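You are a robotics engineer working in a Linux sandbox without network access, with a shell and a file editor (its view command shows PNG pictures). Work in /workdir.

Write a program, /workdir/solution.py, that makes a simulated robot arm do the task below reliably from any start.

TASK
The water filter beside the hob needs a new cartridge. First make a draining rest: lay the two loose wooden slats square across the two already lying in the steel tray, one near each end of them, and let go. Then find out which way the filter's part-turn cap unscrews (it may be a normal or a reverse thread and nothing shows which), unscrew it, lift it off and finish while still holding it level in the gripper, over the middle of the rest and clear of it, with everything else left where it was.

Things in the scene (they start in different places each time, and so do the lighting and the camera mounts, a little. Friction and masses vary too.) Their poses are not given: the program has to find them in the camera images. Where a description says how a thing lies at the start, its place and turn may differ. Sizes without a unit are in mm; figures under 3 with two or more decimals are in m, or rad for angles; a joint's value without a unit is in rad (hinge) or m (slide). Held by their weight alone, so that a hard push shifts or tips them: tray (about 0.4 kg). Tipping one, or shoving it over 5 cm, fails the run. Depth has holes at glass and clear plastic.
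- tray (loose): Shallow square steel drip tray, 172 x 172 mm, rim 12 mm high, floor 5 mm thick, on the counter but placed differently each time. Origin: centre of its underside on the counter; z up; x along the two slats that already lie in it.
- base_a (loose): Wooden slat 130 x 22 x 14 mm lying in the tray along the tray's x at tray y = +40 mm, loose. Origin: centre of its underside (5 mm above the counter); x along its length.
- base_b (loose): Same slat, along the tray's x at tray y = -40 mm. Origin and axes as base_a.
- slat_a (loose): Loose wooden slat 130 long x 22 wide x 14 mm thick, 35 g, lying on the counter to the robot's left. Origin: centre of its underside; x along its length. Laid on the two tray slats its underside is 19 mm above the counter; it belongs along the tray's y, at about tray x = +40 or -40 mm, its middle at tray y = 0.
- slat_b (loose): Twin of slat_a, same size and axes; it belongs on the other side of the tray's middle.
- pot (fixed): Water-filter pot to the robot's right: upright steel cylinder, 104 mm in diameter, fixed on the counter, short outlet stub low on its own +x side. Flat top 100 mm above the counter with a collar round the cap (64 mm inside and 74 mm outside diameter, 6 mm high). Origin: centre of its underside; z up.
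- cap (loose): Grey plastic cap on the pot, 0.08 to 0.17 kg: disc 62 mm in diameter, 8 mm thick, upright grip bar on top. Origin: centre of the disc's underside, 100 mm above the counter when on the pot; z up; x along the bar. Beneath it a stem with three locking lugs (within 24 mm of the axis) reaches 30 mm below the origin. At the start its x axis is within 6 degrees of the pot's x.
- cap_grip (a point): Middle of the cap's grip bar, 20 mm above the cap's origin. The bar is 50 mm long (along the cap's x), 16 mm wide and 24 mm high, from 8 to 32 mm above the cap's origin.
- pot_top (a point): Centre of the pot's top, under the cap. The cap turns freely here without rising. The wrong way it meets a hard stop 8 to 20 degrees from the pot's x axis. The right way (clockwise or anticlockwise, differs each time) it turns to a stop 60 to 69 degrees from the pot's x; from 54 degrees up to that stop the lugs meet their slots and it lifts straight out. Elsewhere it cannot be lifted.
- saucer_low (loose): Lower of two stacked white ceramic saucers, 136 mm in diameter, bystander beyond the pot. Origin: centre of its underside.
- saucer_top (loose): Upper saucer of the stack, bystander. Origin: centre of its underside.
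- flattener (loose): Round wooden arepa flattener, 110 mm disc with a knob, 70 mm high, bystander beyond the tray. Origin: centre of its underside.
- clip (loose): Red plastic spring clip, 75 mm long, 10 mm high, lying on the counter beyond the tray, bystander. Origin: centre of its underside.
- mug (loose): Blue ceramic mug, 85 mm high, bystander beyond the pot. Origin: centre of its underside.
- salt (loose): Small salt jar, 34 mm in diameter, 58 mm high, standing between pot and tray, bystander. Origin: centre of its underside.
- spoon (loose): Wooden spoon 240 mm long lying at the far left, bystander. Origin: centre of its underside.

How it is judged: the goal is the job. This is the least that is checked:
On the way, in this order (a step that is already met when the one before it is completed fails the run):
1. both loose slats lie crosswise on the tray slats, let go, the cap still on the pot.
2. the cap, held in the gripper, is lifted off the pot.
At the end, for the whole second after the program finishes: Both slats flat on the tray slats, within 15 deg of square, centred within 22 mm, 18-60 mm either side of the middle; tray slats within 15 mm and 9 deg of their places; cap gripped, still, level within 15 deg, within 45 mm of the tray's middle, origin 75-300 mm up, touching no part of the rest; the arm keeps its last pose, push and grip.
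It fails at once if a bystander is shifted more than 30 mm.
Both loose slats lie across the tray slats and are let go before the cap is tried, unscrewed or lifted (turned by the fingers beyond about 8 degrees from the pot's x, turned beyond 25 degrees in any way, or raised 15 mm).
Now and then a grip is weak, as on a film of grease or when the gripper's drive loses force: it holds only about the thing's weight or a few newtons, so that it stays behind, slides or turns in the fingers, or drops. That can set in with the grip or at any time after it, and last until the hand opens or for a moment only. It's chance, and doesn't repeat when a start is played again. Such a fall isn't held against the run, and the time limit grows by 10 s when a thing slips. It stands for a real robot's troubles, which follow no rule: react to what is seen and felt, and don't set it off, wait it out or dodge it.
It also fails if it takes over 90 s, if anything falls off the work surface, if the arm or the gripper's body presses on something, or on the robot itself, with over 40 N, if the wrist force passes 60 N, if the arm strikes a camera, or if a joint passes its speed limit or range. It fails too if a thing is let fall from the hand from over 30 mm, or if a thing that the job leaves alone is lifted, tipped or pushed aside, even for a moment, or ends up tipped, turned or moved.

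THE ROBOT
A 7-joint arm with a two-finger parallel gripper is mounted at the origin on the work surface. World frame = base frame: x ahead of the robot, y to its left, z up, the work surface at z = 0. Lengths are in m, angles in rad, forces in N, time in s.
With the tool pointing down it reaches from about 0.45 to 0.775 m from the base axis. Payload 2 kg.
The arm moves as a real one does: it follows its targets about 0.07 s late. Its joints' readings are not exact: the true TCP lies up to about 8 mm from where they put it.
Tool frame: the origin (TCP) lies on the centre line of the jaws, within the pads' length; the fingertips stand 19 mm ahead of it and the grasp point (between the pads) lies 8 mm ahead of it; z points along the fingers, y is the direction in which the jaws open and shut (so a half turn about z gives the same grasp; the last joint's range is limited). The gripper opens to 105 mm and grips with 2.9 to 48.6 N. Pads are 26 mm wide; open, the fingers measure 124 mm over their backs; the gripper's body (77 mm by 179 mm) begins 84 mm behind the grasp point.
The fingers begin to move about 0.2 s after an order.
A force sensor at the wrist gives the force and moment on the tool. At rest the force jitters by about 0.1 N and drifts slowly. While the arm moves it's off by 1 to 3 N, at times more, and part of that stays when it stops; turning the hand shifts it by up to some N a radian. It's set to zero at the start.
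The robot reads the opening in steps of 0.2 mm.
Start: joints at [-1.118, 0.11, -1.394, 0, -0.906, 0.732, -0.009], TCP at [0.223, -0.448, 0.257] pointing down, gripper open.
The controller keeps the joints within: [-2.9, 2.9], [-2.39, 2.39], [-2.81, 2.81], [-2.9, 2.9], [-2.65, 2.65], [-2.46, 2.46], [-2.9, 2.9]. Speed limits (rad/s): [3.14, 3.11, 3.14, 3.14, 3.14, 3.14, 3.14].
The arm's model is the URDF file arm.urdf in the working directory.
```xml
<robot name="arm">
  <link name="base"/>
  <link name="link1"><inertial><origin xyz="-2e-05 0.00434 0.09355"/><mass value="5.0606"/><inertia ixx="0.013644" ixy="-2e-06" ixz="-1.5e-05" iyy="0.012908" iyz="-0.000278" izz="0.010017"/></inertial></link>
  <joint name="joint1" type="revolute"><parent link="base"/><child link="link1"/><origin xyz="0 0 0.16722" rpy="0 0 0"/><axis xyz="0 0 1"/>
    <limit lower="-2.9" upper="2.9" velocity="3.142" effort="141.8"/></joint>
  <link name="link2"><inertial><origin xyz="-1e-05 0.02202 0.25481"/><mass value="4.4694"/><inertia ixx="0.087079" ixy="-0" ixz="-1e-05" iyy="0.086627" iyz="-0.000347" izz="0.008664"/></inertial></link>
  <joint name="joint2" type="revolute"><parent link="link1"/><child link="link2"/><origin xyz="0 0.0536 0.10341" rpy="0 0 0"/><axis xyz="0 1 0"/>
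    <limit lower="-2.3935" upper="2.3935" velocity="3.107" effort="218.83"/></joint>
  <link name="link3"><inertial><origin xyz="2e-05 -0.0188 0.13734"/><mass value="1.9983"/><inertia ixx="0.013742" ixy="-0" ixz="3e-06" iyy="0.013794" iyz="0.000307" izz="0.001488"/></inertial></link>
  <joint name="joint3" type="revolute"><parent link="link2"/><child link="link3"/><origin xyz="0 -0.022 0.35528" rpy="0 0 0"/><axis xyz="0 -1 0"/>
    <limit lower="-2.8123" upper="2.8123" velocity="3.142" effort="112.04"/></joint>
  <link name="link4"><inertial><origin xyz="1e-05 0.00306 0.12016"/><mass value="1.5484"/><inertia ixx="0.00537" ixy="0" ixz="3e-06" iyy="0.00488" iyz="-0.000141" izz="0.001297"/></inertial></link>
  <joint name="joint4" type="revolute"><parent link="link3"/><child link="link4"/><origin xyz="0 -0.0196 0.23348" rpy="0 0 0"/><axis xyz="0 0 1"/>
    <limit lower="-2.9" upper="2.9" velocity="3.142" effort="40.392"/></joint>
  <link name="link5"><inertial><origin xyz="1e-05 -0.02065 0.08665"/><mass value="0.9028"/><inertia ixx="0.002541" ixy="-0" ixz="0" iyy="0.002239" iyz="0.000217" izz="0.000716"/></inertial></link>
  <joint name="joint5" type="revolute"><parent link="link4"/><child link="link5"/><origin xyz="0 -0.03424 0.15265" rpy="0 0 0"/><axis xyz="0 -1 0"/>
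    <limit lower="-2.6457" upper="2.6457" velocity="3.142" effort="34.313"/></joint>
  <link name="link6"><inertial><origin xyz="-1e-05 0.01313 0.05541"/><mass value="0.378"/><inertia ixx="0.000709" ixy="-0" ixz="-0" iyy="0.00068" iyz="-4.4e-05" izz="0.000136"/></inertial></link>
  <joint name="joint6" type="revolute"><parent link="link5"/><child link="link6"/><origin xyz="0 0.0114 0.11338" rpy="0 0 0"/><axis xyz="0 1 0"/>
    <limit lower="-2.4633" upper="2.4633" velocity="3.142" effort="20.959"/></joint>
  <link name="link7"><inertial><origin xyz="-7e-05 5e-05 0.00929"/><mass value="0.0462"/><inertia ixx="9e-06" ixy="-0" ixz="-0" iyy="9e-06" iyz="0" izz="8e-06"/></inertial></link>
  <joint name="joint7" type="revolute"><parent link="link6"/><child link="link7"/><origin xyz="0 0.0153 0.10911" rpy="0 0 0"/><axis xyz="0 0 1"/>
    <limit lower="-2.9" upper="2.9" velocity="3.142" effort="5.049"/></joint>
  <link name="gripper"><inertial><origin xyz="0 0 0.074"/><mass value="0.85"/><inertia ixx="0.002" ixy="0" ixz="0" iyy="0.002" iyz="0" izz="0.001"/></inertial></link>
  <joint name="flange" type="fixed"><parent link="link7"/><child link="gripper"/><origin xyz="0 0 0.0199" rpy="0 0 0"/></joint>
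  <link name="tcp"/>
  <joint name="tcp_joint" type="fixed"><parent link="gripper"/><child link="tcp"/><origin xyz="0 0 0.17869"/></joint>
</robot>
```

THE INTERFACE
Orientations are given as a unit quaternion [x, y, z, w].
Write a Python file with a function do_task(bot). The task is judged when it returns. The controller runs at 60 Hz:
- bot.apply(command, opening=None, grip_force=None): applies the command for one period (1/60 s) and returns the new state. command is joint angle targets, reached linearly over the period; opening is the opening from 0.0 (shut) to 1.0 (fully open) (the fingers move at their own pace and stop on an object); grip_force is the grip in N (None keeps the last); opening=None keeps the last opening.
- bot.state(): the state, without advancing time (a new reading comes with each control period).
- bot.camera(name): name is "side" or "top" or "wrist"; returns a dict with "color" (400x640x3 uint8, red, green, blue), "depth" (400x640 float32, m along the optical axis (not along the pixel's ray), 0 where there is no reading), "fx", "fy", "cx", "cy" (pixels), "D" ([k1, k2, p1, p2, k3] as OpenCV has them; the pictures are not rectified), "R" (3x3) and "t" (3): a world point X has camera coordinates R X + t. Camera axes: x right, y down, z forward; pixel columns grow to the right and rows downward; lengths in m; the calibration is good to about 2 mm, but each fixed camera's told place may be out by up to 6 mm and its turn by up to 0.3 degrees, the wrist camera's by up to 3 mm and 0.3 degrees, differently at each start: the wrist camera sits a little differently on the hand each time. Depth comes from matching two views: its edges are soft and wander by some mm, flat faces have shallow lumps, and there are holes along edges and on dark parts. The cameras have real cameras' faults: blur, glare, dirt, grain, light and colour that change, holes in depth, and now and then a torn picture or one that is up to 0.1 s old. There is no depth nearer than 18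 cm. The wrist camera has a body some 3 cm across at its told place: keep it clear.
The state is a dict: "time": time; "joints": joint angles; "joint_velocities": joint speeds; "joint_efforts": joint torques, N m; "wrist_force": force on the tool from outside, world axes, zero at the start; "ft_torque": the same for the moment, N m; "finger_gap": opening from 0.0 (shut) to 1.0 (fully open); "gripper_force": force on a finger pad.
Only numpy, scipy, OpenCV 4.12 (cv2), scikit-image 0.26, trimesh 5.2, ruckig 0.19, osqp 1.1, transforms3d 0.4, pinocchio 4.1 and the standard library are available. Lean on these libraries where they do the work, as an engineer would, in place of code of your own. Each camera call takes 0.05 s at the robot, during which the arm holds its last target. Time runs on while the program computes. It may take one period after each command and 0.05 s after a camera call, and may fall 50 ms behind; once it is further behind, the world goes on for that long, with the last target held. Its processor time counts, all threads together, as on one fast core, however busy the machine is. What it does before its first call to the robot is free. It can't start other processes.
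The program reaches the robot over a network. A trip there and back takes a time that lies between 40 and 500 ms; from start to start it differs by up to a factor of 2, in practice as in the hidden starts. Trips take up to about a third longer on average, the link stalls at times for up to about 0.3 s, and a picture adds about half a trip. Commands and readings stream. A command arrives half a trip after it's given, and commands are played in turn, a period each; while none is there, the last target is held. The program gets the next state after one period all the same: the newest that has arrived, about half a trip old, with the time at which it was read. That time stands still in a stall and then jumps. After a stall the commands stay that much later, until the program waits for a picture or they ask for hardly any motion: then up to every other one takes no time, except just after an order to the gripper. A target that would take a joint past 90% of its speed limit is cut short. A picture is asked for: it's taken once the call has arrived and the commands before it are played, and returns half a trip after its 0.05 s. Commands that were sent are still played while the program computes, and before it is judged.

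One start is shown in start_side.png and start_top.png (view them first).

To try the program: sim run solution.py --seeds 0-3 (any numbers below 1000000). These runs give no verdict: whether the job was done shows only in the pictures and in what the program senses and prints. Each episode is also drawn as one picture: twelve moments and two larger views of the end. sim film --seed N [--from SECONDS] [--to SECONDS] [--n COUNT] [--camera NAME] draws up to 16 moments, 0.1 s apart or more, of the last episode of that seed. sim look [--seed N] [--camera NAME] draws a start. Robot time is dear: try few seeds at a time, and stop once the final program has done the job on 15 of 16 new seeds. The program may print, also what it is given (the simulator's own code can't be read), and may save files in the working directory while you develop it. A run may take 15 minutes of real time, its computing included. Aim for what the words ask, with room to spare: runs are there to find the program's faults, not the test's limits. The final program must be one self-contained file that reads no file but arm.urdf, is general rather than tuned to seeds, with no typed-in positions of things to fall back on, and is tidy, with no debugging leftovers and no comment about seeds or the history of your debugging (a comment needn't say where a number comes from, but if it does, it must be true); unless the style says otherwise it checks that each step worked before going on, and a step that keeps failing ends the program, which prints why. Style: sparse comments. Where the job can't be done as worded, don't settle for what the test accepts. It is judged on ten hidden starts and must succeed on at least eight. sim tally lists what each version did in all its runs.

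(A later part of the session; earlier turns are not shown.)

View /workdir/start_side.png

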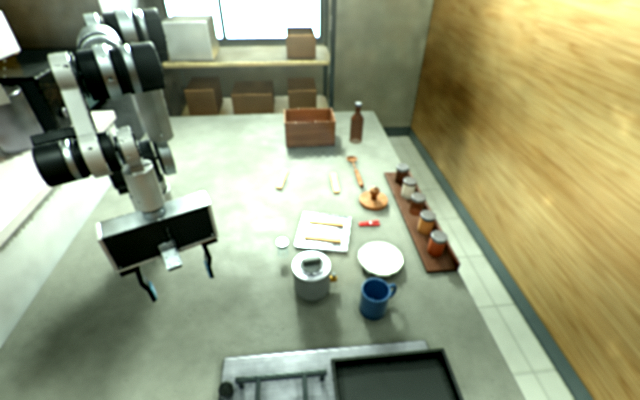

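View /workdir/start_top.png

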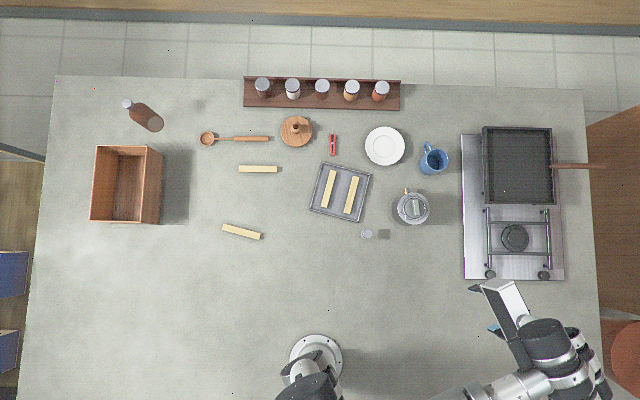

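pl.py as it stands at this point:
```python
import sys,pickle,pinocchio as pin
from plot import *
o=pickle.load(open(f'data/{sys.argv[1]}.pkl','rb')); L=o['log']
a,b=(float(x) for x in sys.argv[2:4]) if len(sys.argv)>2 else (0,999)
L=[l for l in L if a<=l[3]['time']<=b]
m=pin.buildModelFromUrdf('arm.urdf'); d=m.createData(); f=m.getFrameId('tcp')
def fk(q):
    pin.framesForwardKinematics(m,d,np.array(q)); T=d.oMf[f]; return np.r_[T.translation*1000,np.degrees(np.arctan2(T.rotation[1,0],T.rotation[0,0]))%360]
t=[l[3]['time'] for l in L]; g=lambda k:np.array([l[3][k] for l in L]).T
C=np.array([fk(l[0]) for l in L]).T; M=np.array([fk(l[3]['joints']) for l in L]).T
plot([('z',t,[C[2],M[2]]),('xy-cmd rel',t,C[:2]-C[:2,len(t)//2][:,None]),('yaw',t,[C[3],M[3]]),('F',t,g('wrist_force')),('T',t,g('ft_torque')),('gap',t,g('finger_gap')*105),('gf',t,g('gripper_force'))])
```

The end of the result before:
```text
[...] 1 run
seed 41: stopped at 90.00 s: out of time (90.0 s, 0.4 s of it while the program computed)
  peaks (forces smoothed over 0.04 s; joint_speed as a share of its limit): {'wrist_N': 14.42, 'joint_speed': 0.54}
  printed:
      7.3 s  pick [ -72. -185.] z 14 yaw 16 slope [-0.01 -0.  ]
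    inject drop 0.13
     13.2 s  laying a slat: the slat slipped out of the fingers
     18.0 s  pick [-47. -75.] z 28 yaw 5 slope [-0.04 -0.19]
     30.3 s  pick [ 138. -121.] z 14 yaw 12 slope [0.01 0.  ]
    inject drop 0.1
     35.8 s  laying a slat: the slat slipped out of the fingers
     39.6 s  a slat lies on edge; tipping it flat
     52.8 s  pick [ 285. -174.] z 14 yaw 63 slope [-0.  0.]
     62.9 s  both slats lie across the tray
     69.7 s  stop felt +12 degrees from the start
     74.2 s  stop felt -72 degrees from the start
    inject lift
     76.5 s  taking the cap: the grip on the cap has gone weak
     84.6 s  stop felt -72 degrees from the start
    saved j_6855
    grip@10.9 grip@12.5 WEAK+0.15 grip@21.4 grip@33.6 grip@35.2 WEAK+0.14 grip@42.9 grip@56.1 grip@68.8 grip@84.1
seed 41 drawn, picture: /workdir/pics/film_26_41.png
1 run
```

```bash
cd /workdir; sim film --seed 40 --from 21.5 --to 29 --n 16 --camera top; python pl.py j_6855 74 90; cp m.png m1.png; python pl.py j_4289 18 30
```

View /workdir/m1.png

View /workdir/m.png

View /workdir/pics/film_25_40.png

```text
picture: /workdir/pics/part_1_40.png
```

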